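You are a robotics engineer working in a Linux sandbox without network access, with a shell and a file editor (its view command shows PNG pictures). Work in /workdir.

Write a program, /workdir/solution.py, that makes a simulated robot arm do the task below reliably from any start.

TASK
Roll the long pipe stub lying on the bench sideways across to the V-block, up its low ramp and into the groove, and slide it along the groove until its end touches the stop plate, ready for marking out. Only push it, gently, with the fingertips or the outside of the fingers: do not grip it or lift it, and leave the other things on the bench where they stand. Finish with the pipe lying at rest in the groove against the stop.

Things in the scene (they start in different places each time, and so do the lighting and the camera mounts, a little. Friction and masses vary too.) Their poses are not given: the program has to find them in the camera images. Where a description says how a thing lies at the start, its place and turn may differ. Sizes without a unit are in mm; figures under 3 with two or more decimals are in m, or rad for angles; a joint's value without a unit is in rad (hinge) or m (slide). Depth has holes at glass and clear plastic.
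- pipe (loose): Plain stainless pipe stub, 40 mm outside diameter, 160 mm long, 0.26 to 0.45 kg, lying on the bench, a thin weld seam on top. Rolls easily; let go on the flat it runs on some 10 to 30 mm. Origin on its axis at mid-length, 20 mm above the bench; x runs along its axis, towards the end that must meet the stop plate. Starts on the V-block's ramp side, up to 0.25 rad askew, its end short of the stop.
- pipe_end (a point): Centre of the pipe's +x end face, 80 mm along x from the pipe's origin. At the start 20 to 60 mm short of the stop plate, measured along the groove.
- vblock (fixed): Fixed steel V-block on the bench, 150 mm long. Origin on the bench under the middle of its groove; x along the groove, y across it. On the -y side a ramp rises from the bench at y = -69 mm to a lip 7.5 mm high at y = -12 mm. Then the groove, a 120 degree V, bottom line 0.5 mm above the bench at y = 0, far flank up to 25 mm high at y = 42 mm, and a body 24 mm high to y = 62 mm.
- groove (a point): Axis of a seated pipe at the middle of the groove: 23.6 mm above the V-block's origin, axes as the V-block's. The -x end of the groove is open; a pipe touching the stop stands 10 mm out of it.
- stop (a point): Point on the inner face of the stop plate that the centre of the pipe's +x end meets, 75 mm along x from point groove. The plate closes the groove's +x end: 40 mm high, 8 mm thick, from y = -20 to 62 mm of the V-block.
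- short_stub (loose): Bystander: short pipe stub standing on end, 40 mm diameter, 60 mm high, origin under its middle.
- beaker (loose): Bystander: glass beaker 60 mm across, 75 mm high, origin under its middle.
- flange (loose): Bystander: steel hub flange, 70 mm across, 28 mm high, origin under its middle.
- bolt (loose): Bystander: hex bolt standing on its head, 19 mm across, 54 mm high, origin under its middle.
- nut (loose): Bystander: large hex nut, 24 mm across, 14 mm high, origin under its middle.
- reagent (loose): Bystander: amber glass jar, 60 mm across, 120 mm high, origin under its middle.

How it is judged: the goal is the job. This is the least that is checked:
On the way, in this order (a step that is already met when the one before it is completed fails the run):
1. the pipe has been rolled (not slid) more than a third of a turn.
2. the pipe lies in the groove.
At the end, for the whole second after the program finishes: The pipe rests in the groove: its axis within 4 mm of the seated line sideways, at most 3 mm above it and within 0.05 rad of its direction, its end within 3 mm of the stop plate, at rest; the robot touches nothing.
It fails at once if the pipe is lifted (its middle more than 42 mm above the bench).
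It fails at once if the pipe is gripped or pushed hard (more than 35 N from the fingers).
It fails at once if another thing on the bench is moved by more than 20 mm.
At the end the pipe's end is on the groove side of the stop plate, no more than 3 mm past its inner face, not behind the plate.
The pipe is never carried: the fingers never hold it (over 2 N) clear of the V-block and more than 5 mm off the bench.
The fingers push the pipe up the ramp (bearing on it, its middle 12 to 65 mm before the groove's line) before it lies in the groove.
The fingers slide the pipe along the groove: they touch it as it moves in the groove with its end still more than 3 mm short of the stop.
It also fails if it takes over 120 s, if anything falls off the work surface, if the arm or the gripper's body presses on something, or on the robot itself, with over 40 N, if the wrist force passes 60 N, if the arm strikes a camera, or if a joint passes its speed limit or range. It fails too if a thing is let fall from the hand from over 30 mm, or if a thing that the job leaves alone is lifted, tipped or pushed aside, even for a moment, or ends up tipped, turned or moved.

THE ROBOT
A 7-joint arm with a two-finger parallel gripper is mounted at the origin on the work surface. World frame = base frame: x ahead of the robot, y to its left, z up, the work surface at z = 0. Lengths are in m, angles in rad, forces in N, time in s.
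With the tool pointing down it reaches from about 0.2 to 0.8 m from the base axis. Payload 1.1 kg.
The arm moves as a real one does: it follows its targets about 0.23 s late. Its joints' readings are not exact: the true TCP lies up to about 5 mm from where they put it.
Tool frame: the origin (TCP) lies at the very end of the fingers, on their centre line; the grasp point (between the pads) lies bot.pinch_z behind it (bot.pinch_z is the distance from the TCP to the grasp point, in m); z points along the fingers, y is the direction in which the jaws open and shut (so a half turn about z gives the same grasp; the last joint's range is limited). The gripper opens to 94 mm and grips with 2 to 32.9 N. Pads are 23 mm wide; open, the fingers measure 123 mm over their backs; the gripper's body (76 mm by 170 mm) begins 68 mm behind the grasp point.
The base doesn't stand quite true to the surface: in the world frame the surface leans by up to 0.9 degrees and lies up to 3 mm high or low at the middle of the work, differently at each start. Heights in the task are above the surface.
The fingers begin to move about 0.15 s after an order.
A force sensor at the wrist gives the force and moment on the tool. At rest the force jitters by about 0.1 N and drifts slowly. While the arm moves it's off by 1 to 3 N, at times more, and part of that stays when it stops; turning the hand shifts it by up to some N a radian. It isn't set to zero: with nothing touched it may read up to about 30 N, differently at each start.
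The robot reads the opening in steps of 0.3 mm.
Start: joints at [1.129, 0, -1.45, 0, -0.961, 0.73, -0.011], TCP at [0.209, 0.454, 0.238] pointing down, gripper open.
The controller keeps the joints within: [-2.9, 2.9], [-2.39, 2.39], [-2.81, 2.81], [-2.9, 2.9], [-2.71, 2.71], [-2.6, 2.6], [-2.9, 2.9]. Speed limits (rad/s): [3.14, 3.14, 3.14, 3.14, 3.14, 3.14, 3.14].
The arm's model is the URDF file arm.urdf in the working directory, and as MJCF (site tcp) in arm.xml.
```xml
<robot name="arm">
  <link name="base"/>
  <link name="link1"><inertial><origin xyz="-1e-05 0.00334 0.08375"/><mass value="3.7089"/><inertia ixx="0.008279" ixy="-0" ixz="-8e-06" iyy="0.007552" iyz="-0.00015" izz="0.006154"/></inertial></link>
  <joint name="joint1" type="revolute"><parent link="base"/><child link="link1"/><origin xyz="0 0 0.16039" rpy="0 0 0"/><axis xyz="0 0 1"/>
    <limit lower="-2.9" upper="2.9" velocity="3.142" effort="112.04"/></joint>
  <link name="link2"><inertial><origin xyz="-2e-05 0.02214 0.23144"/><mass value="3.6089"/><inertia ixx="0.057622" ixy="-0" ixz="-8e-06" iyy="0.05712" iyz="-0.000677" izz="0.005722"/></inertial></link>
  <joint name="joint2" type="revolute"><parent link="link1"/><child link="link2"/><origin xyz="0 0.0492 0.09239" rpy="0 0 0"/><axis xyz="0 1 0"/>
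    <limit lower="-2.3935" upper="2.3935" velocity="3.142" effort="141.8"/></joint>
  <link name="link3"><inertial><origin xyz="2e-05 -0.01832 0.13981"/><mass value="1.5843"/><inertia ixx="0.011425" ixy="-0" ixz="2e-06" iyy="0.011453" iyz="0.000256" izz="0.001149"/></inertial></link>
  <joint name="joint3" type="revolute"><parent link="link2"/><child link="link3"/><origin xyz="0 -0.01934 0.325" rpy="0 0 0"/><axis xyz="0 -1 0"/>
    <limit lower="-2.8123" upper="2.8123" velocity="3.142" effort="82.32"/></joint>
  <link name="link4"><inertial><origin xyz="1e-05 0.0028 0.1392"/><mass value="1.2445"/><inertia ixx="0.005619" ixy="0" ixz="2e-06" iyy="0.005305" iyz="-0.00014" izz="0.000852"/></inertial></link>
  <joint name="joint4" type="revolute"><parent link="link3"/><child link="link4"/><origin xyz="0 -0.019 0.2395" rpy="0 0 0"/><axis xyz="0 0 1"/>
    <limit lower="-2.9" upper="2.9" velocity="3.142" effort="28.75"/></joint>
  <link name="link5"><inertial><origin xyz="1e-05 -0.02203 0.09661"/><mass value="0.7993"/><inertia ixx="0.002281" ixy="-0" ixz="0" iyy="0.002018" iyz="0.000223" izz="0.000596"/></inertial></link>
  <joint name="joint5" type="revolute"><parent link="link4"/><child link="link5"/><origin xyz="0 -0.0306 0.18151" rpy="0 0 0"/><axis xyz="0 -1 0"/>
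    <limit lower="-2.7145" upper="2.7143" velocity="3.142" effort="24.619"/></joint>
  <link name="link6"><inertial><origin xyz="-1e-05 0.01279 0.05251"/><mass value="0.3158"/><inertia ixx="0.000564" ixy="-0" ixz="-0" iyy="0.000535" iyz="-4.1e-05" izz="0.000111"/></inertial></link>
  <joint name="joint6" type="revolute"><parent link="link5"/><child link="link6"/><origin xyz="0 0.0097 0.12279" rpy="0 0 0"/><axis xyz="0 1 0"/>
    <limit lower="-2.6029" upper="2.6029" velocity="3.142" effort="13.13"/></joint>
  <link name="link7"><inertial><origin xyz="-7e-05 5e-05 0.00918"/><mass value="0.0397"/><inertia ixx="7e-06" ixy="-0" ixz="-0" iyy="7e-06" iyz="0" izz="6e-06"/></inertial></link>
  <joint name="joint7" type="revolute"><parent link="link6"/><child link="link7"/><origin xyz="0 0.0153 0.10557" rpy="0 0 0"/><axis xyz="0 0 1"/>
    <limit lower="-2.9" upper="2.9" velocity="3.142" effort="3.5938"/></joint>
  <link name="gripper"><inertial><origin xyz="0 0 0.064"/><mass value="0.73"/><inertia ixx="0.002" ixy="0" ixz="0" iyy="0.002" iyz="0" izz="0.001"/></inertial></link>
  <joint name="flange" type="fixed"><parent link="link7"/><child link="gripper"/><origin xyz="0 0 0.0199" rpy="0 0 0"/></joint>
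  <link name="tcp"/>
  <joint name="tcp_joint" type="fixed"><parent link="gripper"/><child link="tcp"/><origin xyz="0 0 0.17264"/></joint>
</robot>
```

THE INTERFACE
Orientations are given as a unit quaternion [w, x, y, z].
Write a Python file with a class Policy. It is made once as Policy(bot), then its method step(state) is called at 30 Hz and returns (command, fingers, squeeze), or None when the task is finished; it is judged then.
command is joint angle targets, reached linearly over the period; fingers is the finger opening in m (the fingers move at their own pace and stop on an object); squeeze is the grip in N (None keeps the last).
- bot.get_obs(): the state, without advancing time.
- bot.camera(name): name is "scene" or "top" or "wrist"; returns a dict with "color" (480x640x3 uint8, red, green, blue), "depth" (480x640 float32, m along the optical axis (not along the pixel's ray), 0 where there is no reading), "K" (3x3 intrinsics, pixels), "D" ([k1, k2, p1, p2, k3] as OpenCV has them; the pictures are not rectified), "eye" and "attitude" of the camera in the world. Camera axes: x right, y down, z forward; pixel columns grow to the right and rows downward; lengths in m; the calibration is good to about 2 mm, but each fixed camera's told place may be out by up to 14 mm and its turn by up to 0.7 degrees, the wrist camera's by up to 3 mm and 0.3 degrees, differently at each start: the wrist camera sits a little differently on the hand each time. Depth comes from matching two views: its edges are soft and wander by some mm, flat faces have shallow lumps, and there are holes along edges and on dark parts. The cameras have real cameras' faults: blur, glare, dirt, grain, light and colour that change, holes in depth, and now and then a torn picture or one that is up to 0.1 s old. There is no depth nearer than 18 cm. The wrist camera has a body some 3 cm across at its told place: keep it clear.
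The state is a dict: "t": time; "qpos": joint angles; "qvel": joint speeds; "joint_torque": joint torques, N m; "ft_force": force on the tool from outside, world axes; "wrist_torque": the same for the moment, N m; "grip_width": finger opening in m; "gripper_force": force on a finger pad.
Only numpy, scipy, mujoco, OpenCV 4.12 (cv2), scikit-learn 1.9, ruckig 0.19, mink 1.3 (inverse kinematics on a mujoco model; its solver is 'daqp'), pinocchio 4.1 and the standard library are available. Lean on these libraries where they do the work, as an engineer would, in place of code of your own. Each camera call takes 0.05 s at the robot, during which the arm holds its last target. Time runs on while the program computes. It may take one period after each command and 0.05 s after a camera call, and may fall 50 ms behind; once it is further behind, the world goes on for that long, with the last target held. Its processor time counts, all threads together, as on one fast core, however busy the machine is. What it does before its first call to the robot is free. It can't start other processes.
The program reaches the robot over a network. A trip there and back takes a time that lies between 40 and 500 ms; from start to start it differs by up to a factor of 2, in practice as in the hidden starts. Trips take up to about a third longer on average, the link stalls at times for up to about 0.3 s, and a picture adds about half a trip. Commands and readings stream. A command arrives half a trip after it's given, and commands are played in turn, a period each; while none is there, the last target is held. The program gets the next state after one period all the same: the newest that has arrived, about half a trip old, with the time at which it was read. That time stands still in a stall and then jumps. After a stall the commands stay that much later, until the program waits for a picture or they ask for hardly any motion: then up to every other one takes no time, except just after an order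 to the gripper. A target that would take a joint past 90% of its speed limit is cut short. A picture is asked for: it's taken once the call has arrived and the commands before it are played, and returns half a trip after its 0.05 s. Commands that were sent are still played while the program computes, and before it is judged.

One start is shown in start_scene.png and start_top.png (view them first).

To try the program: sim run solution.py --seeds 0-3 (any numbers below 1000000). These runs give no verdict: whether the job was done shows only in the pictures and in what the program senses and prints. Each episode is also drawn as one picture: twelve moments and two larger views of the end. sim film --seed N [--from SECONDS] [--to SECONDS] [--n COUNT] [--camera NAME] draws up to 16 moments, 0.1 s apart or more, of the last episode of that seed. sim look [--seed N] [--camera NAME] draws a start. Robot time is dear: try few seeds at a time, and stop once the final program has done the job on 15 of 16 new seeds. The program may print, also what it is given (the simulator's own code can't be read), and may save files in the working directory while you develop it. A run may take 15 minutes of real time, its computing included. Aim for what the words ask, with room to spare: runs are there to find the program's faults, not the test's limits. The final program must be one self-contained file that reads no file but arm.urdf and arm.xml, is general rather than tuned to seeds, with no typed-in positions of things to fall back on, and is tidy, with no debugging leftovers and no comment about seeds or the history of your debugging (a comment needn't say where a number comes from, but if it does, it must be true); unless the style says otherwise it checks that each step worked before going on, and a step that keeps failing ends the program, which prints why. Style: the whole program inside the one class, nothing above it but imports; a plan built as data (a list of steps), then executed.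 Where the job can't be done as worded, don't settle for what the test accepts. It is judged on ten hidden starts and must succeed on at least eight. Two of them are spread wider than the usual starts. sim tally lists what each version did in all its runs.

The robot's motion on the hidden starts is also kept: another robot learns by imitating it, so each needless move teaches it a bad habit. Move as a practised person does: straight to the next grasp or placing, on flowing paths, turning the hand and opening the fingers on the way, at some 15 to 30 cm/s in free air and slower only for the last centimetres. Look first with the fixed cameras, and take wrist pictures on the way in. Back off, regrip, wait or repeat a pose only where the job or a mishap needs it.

```bash
cd /workdir; ls -la; cat arm.xml; sim --help; nproc
```

View /workdir/start_scene.png

View /workdir/start_top.png

```text
total 944
drwxr-xr-x  3 agent agent   4096 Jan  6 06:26 .
drwxr-xr-x 23 root  root    4096 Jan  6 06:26 ..
-rw-r--r--  1 agent agent   3451 Jan  1  1970 arm.urdf
-rw-r--r--  1 agent agent   2389 Jan  1  1970 arm.xml
drwxr-xr-x  2 agent agent   4096 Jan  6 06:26 pics
-rw-r--r--  1 agent agent 515012 Jan  1  1970 start_scene.png
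-rw-r--r--  1 agent agent 428321 Jan  1  1970 start_top.png
<mujoco model="arm">
  <compiler angle="radian" eulerseq="XYZ"/>
  <worldbody>
    <body name="link1" pos="0 0 0.16039" euler="0 0 0">
      <joint name="joint1" axis="0 0 1" range="-2.9 2.9" armature="2.5"/>
      <inertial pos="-1e-05 0.00334 0.08375" mass="3.7089" fullinertia="0.008279 0.007552 0.006154 -0 -8e-06 -0.00015"/>
      <body name="link2" pos="0 0.0492 0.09239" euler="0 0 0">
        <joint name="joint2" axis="0 1 0" range="-2.3935 2.3935" armature="4.04"/>
        <inertial pos="-2e-05 0.02214 0.23144" mass="3.6089" fullinertia="0.057622 0.05712 0.005722 -0 -8e-06 -0.000677"/>
        <body name="link3" pos="0 -0.01934 0.325" euler="0 0 0">
          <joint name="joint3" axis="0 -1 0" range="-2.8123 2.8123" armature="1.55"/>
          <inertial pos="2e-05 -0.01832 0.13981" mass="1.5843" fullinertia="0.011425 0.011453 0.001149 -0 2e-06 0.000256"/>
          <body name="link4" pos="0 -0.019 0.2395" euler="0 0 0">
            <joint name="joint4" axis="0 0 1" range="-2.9 2.9" armature="0.352"/>
            <inertial pos="1e-05 0.0028 0.1392" mass="1.2445" fullinertia="0.005619 0.005305 0.000852 0 2e-06 -0.00014"/>
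            <body name="link5" pos="0 -0.0306 0.18151" euler="0 0 0">
              <joint name="joint5" axis="0 -1 0" range="-2.7145 2.7143" armature="0.211"/>
              <inertial pos="1e-05 -0.02203 0.09661" mass="0.7993" fullinertia="0.002281 0.002018 0.000596 -0 0 0.000223"/>
              <body name="link6" pos="0 0.0097 0.12279" euler="0 0 0">
                <joint name="joint6" axis="0 1 0" range="-2.6029 2.6029" armature="0.103"/>
                <inertial pos="-1e-05 0.01279 0.05251" mass="0.3158" fullinertia="0.000564 0.000535 0.000111 -0 -0 -4.1e-05"/>
                <body name="link7" pos="0 0.0153 0.10557" euler="0 0 0">
                  <joint name="joint7" axis="0 0 1" range="-2.9 2.9" armature="0.00653"/>
                  <inertial pos="-7e-05 5e-05 0.00918" mass="0.0397" fullinertia="7e-06 7e-06 6e-06 -0 -0 0"/>
                  <body name="gripper" pos="0 0 0.0199" euler="0 0 0">
                    <inertial pos="0 0 0.064" mass="0.73" diaginertia="0.002 0.002 0.001"/>
                    <site name="tcp" pos="0 0 0.17264"/>
                  </body>
                </body>
              </body>
            </body>
          </body>
        </body>
      </body>
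    </body>
  </worldbody>
</mujoco>usage: sim [-h] {run,look,film,tally} ...

positional arguments:
  {run,look,film,tally}

options:
  -h, --help            show this help message and exit
4
```

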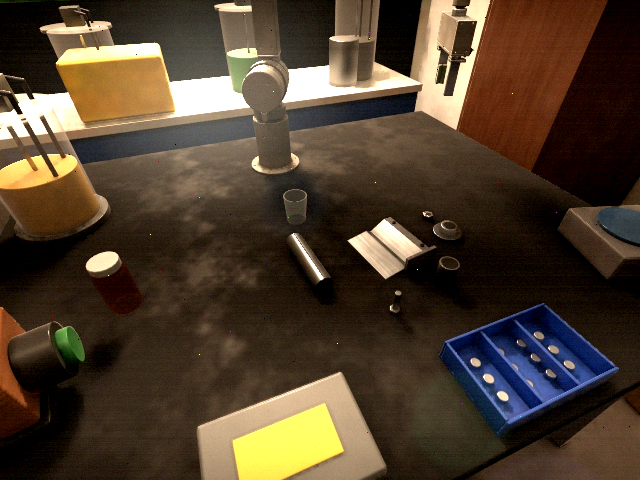

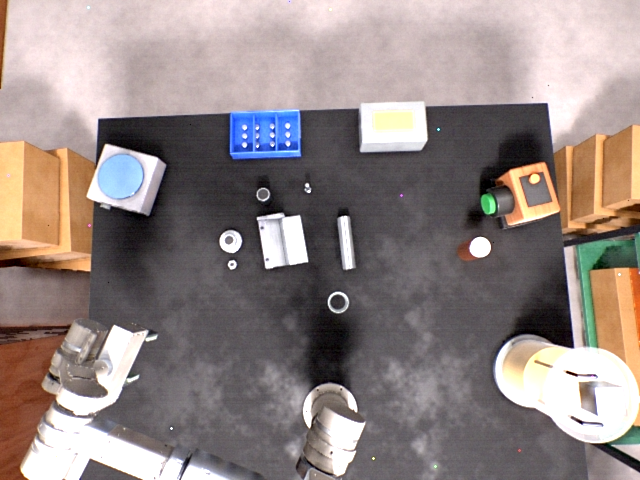

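```bash
cd /workdir; for c in run look film tally; do sim $c --help; done; for s in 1 2 3 4 5 6; do sim look --seed $s --camera top; done; ls pics; python3 -c "import matplotlib; print(matplotlib.__version__)"; which python python3
```

```text
usage: sim run [-h] [--seeds SEEDS] [--film] program

positional arguments:
  program

options:
  -h, --help     show this help message and exit
  --seeds SEEDS
  --film
usage: sim look [-h] [--seed SEED] [--camera CAMERA]

options:
  -h, --help       show this help message and exit
  --seed SEED
  --camera CAMERA
usage: sim film [-h] [--seed SEED] [--from START] [--to STOP] [--n N]
                [--camera CAMERA]

options:
  -h, --help       show this help message and exit
  --seed SEED
  --from START
  --to STOP
  --n N
  --camera CAMERA
usage: sim tally [-h] [program]

positional arguments:
  program

options:
  -h, --help  show this help message and exit
picture: /workdir/pics/look_1.png
picture: /workdir/pics/look_2.png
picture: /workdir/pics/look_3.png
picture: /workdir/pics/look_4.png
picture: /workdir/pics/look_5.png
picture: /workdir/pics/look_6.png
look_1.png
look_2.png
look_3.png
look_4.png
look_5.png
look_6.png
/bin/python
/bin/python3
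Traceback (most recent call last):
  File "<string>", line 1, in <module>
    import matplotlib; print(matplotlib.__version__)
    ^^^^^^^^^^^^^^^^^
ModuleNotFoundError: No module named 'matplotlib'
```

```bash
cd /workdir; python -c "
import cv2,numpy as np
im=[cv2.imread(f'pics/look_{i}.png') for i in range(1,7)]
print(im[0].shape)
cv2.imwrite('m.png',np.vstack([np.hstack(im[:3]),np.hstack(im[3:])]))"
```

View /workdir/m.png

```text
(480, 640, 3)
```

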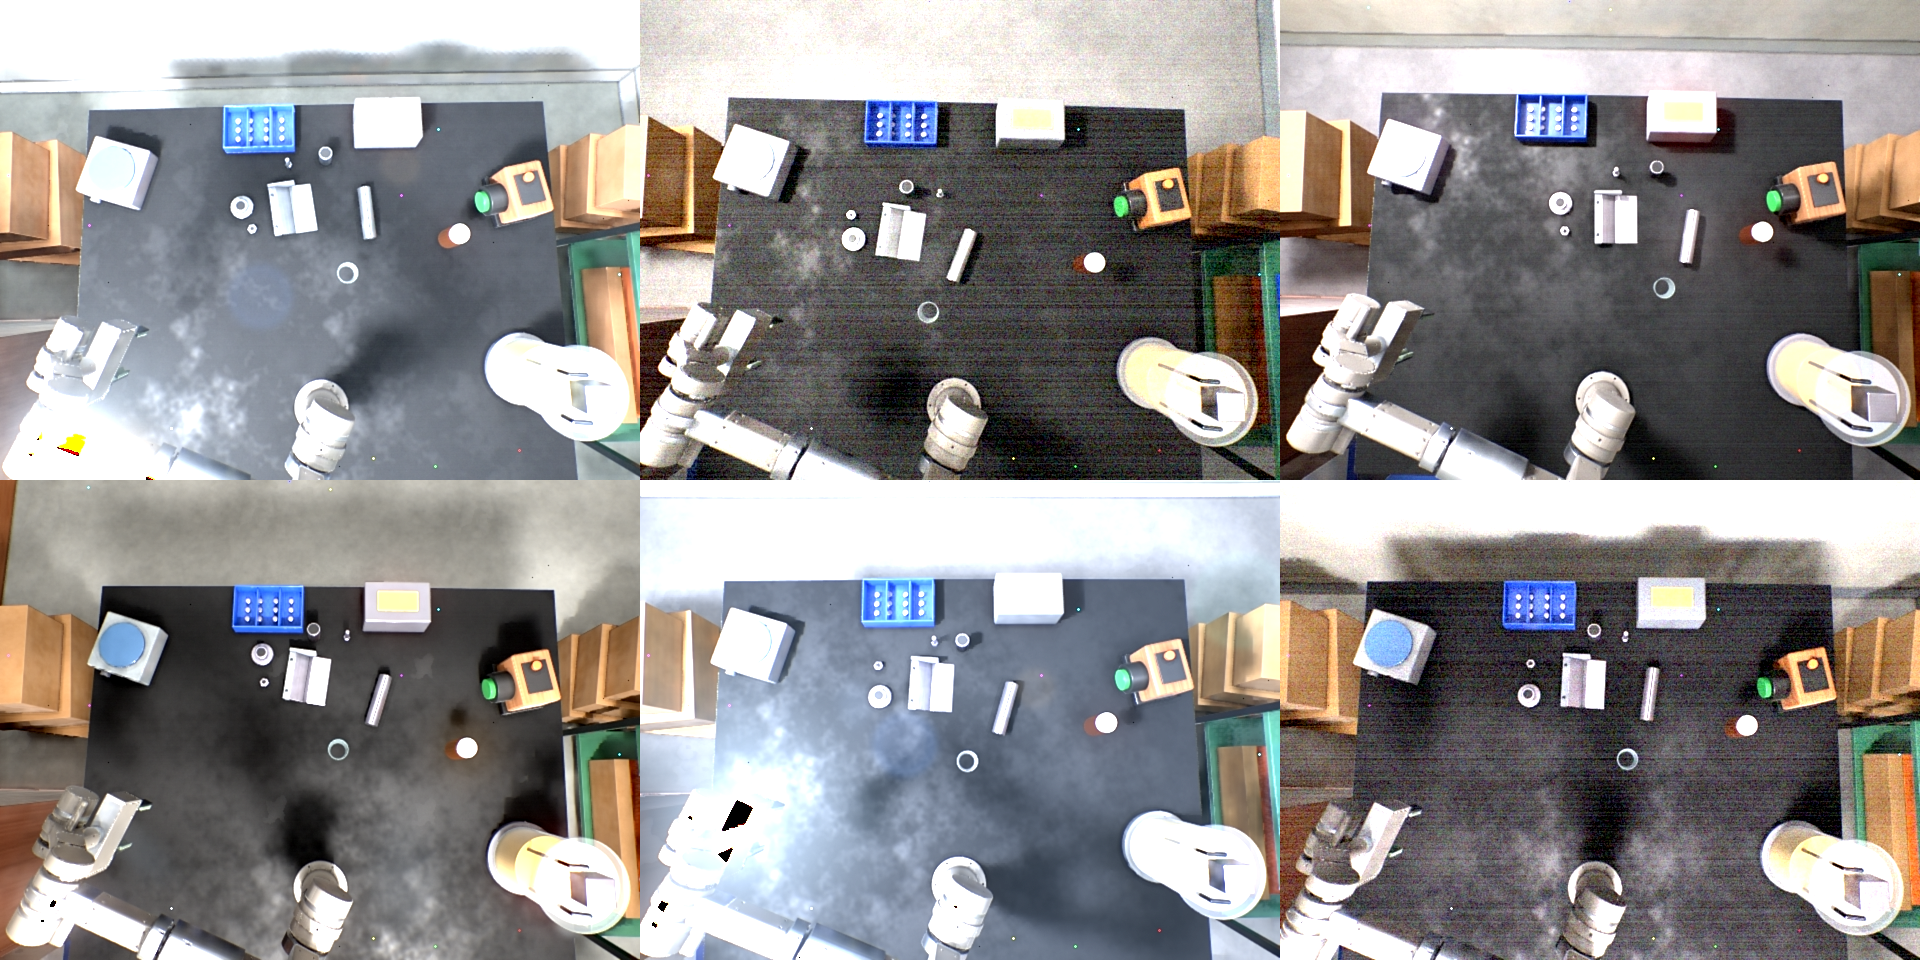

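```bash
cd /workdir; mkdir -p data; cat > cap.py <<'E'
import numpy as np, pickle, time, os
class Policy:
    def __init__(s,bot):
        s.bot=bot
        print([a for a in dir(bot) if not a.startswith('_')], bot.pinch_z)
        o=bot.get_obs(); print(o)
        d={'obs':o}
        for k in ['top','scene','wrist','top']:
            c=bot.camera(k); d.setdefault(k,[]).append(c); print(k,bot.get_obs()['t'],{a:b for a,b in c.items() if a not in('color','depth')})
        pickle.dump(d,open('/workdir/data/c%d.pkl'%len(os.listdir('/workdir/data')),'wb'))
    def step(s,st): return None
E
sim run cap.py --seeds 0-1; ls data
```

```text
seed 0: ran (3.96 s)
  peaks (forces smoothed over 0.04 s; joint_speed as a share of its limit): {'wrist_N': 0.02, 'joint_speed': 0.0}
  printed:
    ['IKError', 'camera', 'get_obs', 'pinch_z'] 0.0115
    {'t': 0.0, 'qpos': array([ 1.12947192e+00,  9.68579050e-04, -1.45147367e+00,  1.06121020e-04,
           -9.61323439e-01,  7.29519962e-01, -1.04427331e-02]), 'qvel': array([-0.00351109, -0.00152449, -0.00298712, -0.0001094 ,  0.00177423,
            0.00527067,  0.0003899 ]), 'joint_torque': array([-7.98203964e-02, -2.06245815e+01,  1.58019839e+01, -4.57035964e-01,
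            1.33894018e+00,  7.45862013e-03,  3.30277055e-02]), 'ft_force': array([ 2.42943248,  4.51206695, -7.54767746]), 'wrist_torque': array([ 0.19775104, -0.03027298,  0.0424189 ]), 'gripper_force': 0.0, 'grip_width': 0.094053}
    top 0.4583 {'K': array([[390.7 ,   0.  , 324.14],
           [  0.  , 390.15, 242.49],
           [  0.  ,   0.  ,   1.  ]]), 'D': array([-0.05513,  0.06234, -0.00062,  0.00087, -0.02063]), 'eye': array([ 0.3705755 , -0.03093119,  1.18754059]), 'attitude': array([ 0.03940635, -0.70137935,  0.71083728, -0.03499296])}
    scene 1.1167 {'K': array([[336.71111111,   0.        , 319.5       ],
           [  0.        , 336.71111111, 239.5       ],
           [  0.        ,   0.        ,   1.        ]]), 'D': array([ 0.003 , -0.0001,  0.    ,  0.    ,  0.    ]), 'eye': array([ 1.00592038, -0.24661042,  0.54435913]), 'attitude': array([-0.35455622,  0.75504128,  0.50296362, -0.22634078])}
    wrist 1.7583 {'K': array([[390.62,   0.  , 311.43],
           [  0.  , 389.57, 239.23],
           [  0.  ,   0.  ,   1.  ]]), 'D': array([-0.05347,  0.06018,  0.00025,  0.00041, -0.01989]), 'eye': array([0.2395557 , 0.5279216 , 0.39029061]), 'attitude': array([ 0.14631031,  0.96594204, -0.21101294, -0.03198146])}
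    top 2.4667 {'K': array([[390.7 ,   0.  , 324.14],
           [  0.  , 390.15, 242.49],
           [  0.  ,   0.  ,   1.  ]]), 'D': array([-0.05513,  0.06234, -0.00062,  0.00087, -0.02063]), 'eye': array([ 0.3705755 , -0.03093119,  1.18754059]), 'attitude': array([ 0.03940635, -0.70137935,  0.71083728, -0.03499296])}
seed 1: ran (3.28 s)
  peaks (forces smoothed over 0.04 s; joint_speed as a share of its limit): {'wrist_N': 0.02, 'joint_speed': 0.0}
  printed:
    ['IKError', 'camera', 'get_obs', 'pinch_z'] 0.0115
    {'t': 0.0, 'qpos': array([ 1.12951540e+00,  9.93162097e-04, -1.45152274e+00,  7.37745583e-05,
           -9.61314349e-01,  7.29626307e-01, -1.05155332e-02]), 'qvel': array([-0.00314828, -0.0003997 ,  0.00365535,  0.00306584,  0.00094006,
            0.00100622,  0.0016432 ]), 'joint_torque': array([-2.23100999e-01, -1.55594470e+01,  1.58319964e+01, -4.36178833e-01,
            1.40939321e+00,  3.30902300e-04,  3.24912757e-02]), 'ft_force': array([ 0.6284628 , -4.41363946, -1.94929674]), 'wrist_torque': array([ 0.00768418, -0.03809559,  0.06050456]), 'gripper_force': 0.0, 'grip_width': 0.094053}
    top 0.325 {'K': array([[390.7 ,   0.  , 324.14],
           [  0.  , 390.15, 242.49],
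           [  0.  ,   0.  ,   1.  ]]), 'D': array([-0.05513,  0.06234, -0.00062,  0.00087, -0.02063]), 'eye': array([ 0.35778152, -0.00643675,  1.20112393]), 'attitude': array([ 0.03866041, -0.69897142,  0.71328037, -0.03428468])}
    scene 0.8417 {'K': array([[336.71111111,   0.        , 319.5       ],
           [  0.        , 336.71111111, 239.5       ],
           [  0.        ,   0.        ,   1.        ]]), 'D': array([ 0.003 , -0.0001,  0.    ,  0.    ,  0.    ]), 'eye': array([ 1.01815929, -0.2607293 ,  0.49112875]), 'attitude': array([-0.37524723,  0.75691559,  0.48078354, -0.23476688])}
    wrist 1.325 {'K': array([[390.62,   0.  , 311.43],
           [  0.  , 389.57, 239.23],
           [  0.  ,   0.  ,   1.  ]]), 'D': array([-0.05347,  0.06018,  0.00025,  0.00041, -0.01989]), 'eye': array([0.23955034, 0.52792142, 0.39029825]), 'attitude': array([ 0.14630948,  0.96594294, -0.21100916, -0.03198298])}
    top 1.825 {'K': array([[390.7 ,   0.  , 324.14],
           [  0.  , 390.15, 242.49],
           [  0.  ,   0.  ,   1.  ]]), 'D': array([-0.05513,  0.06234, -0.00062,  0.00087, -0.02063]), 'eye': array([ 0.35778152, -0.00643675,  1.20112393]), 'attitude': array([ 0.03866041, -0.69897142,  0.71328037, -0.03428468])}
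2 run
c0.pkl
c1.pkl
```

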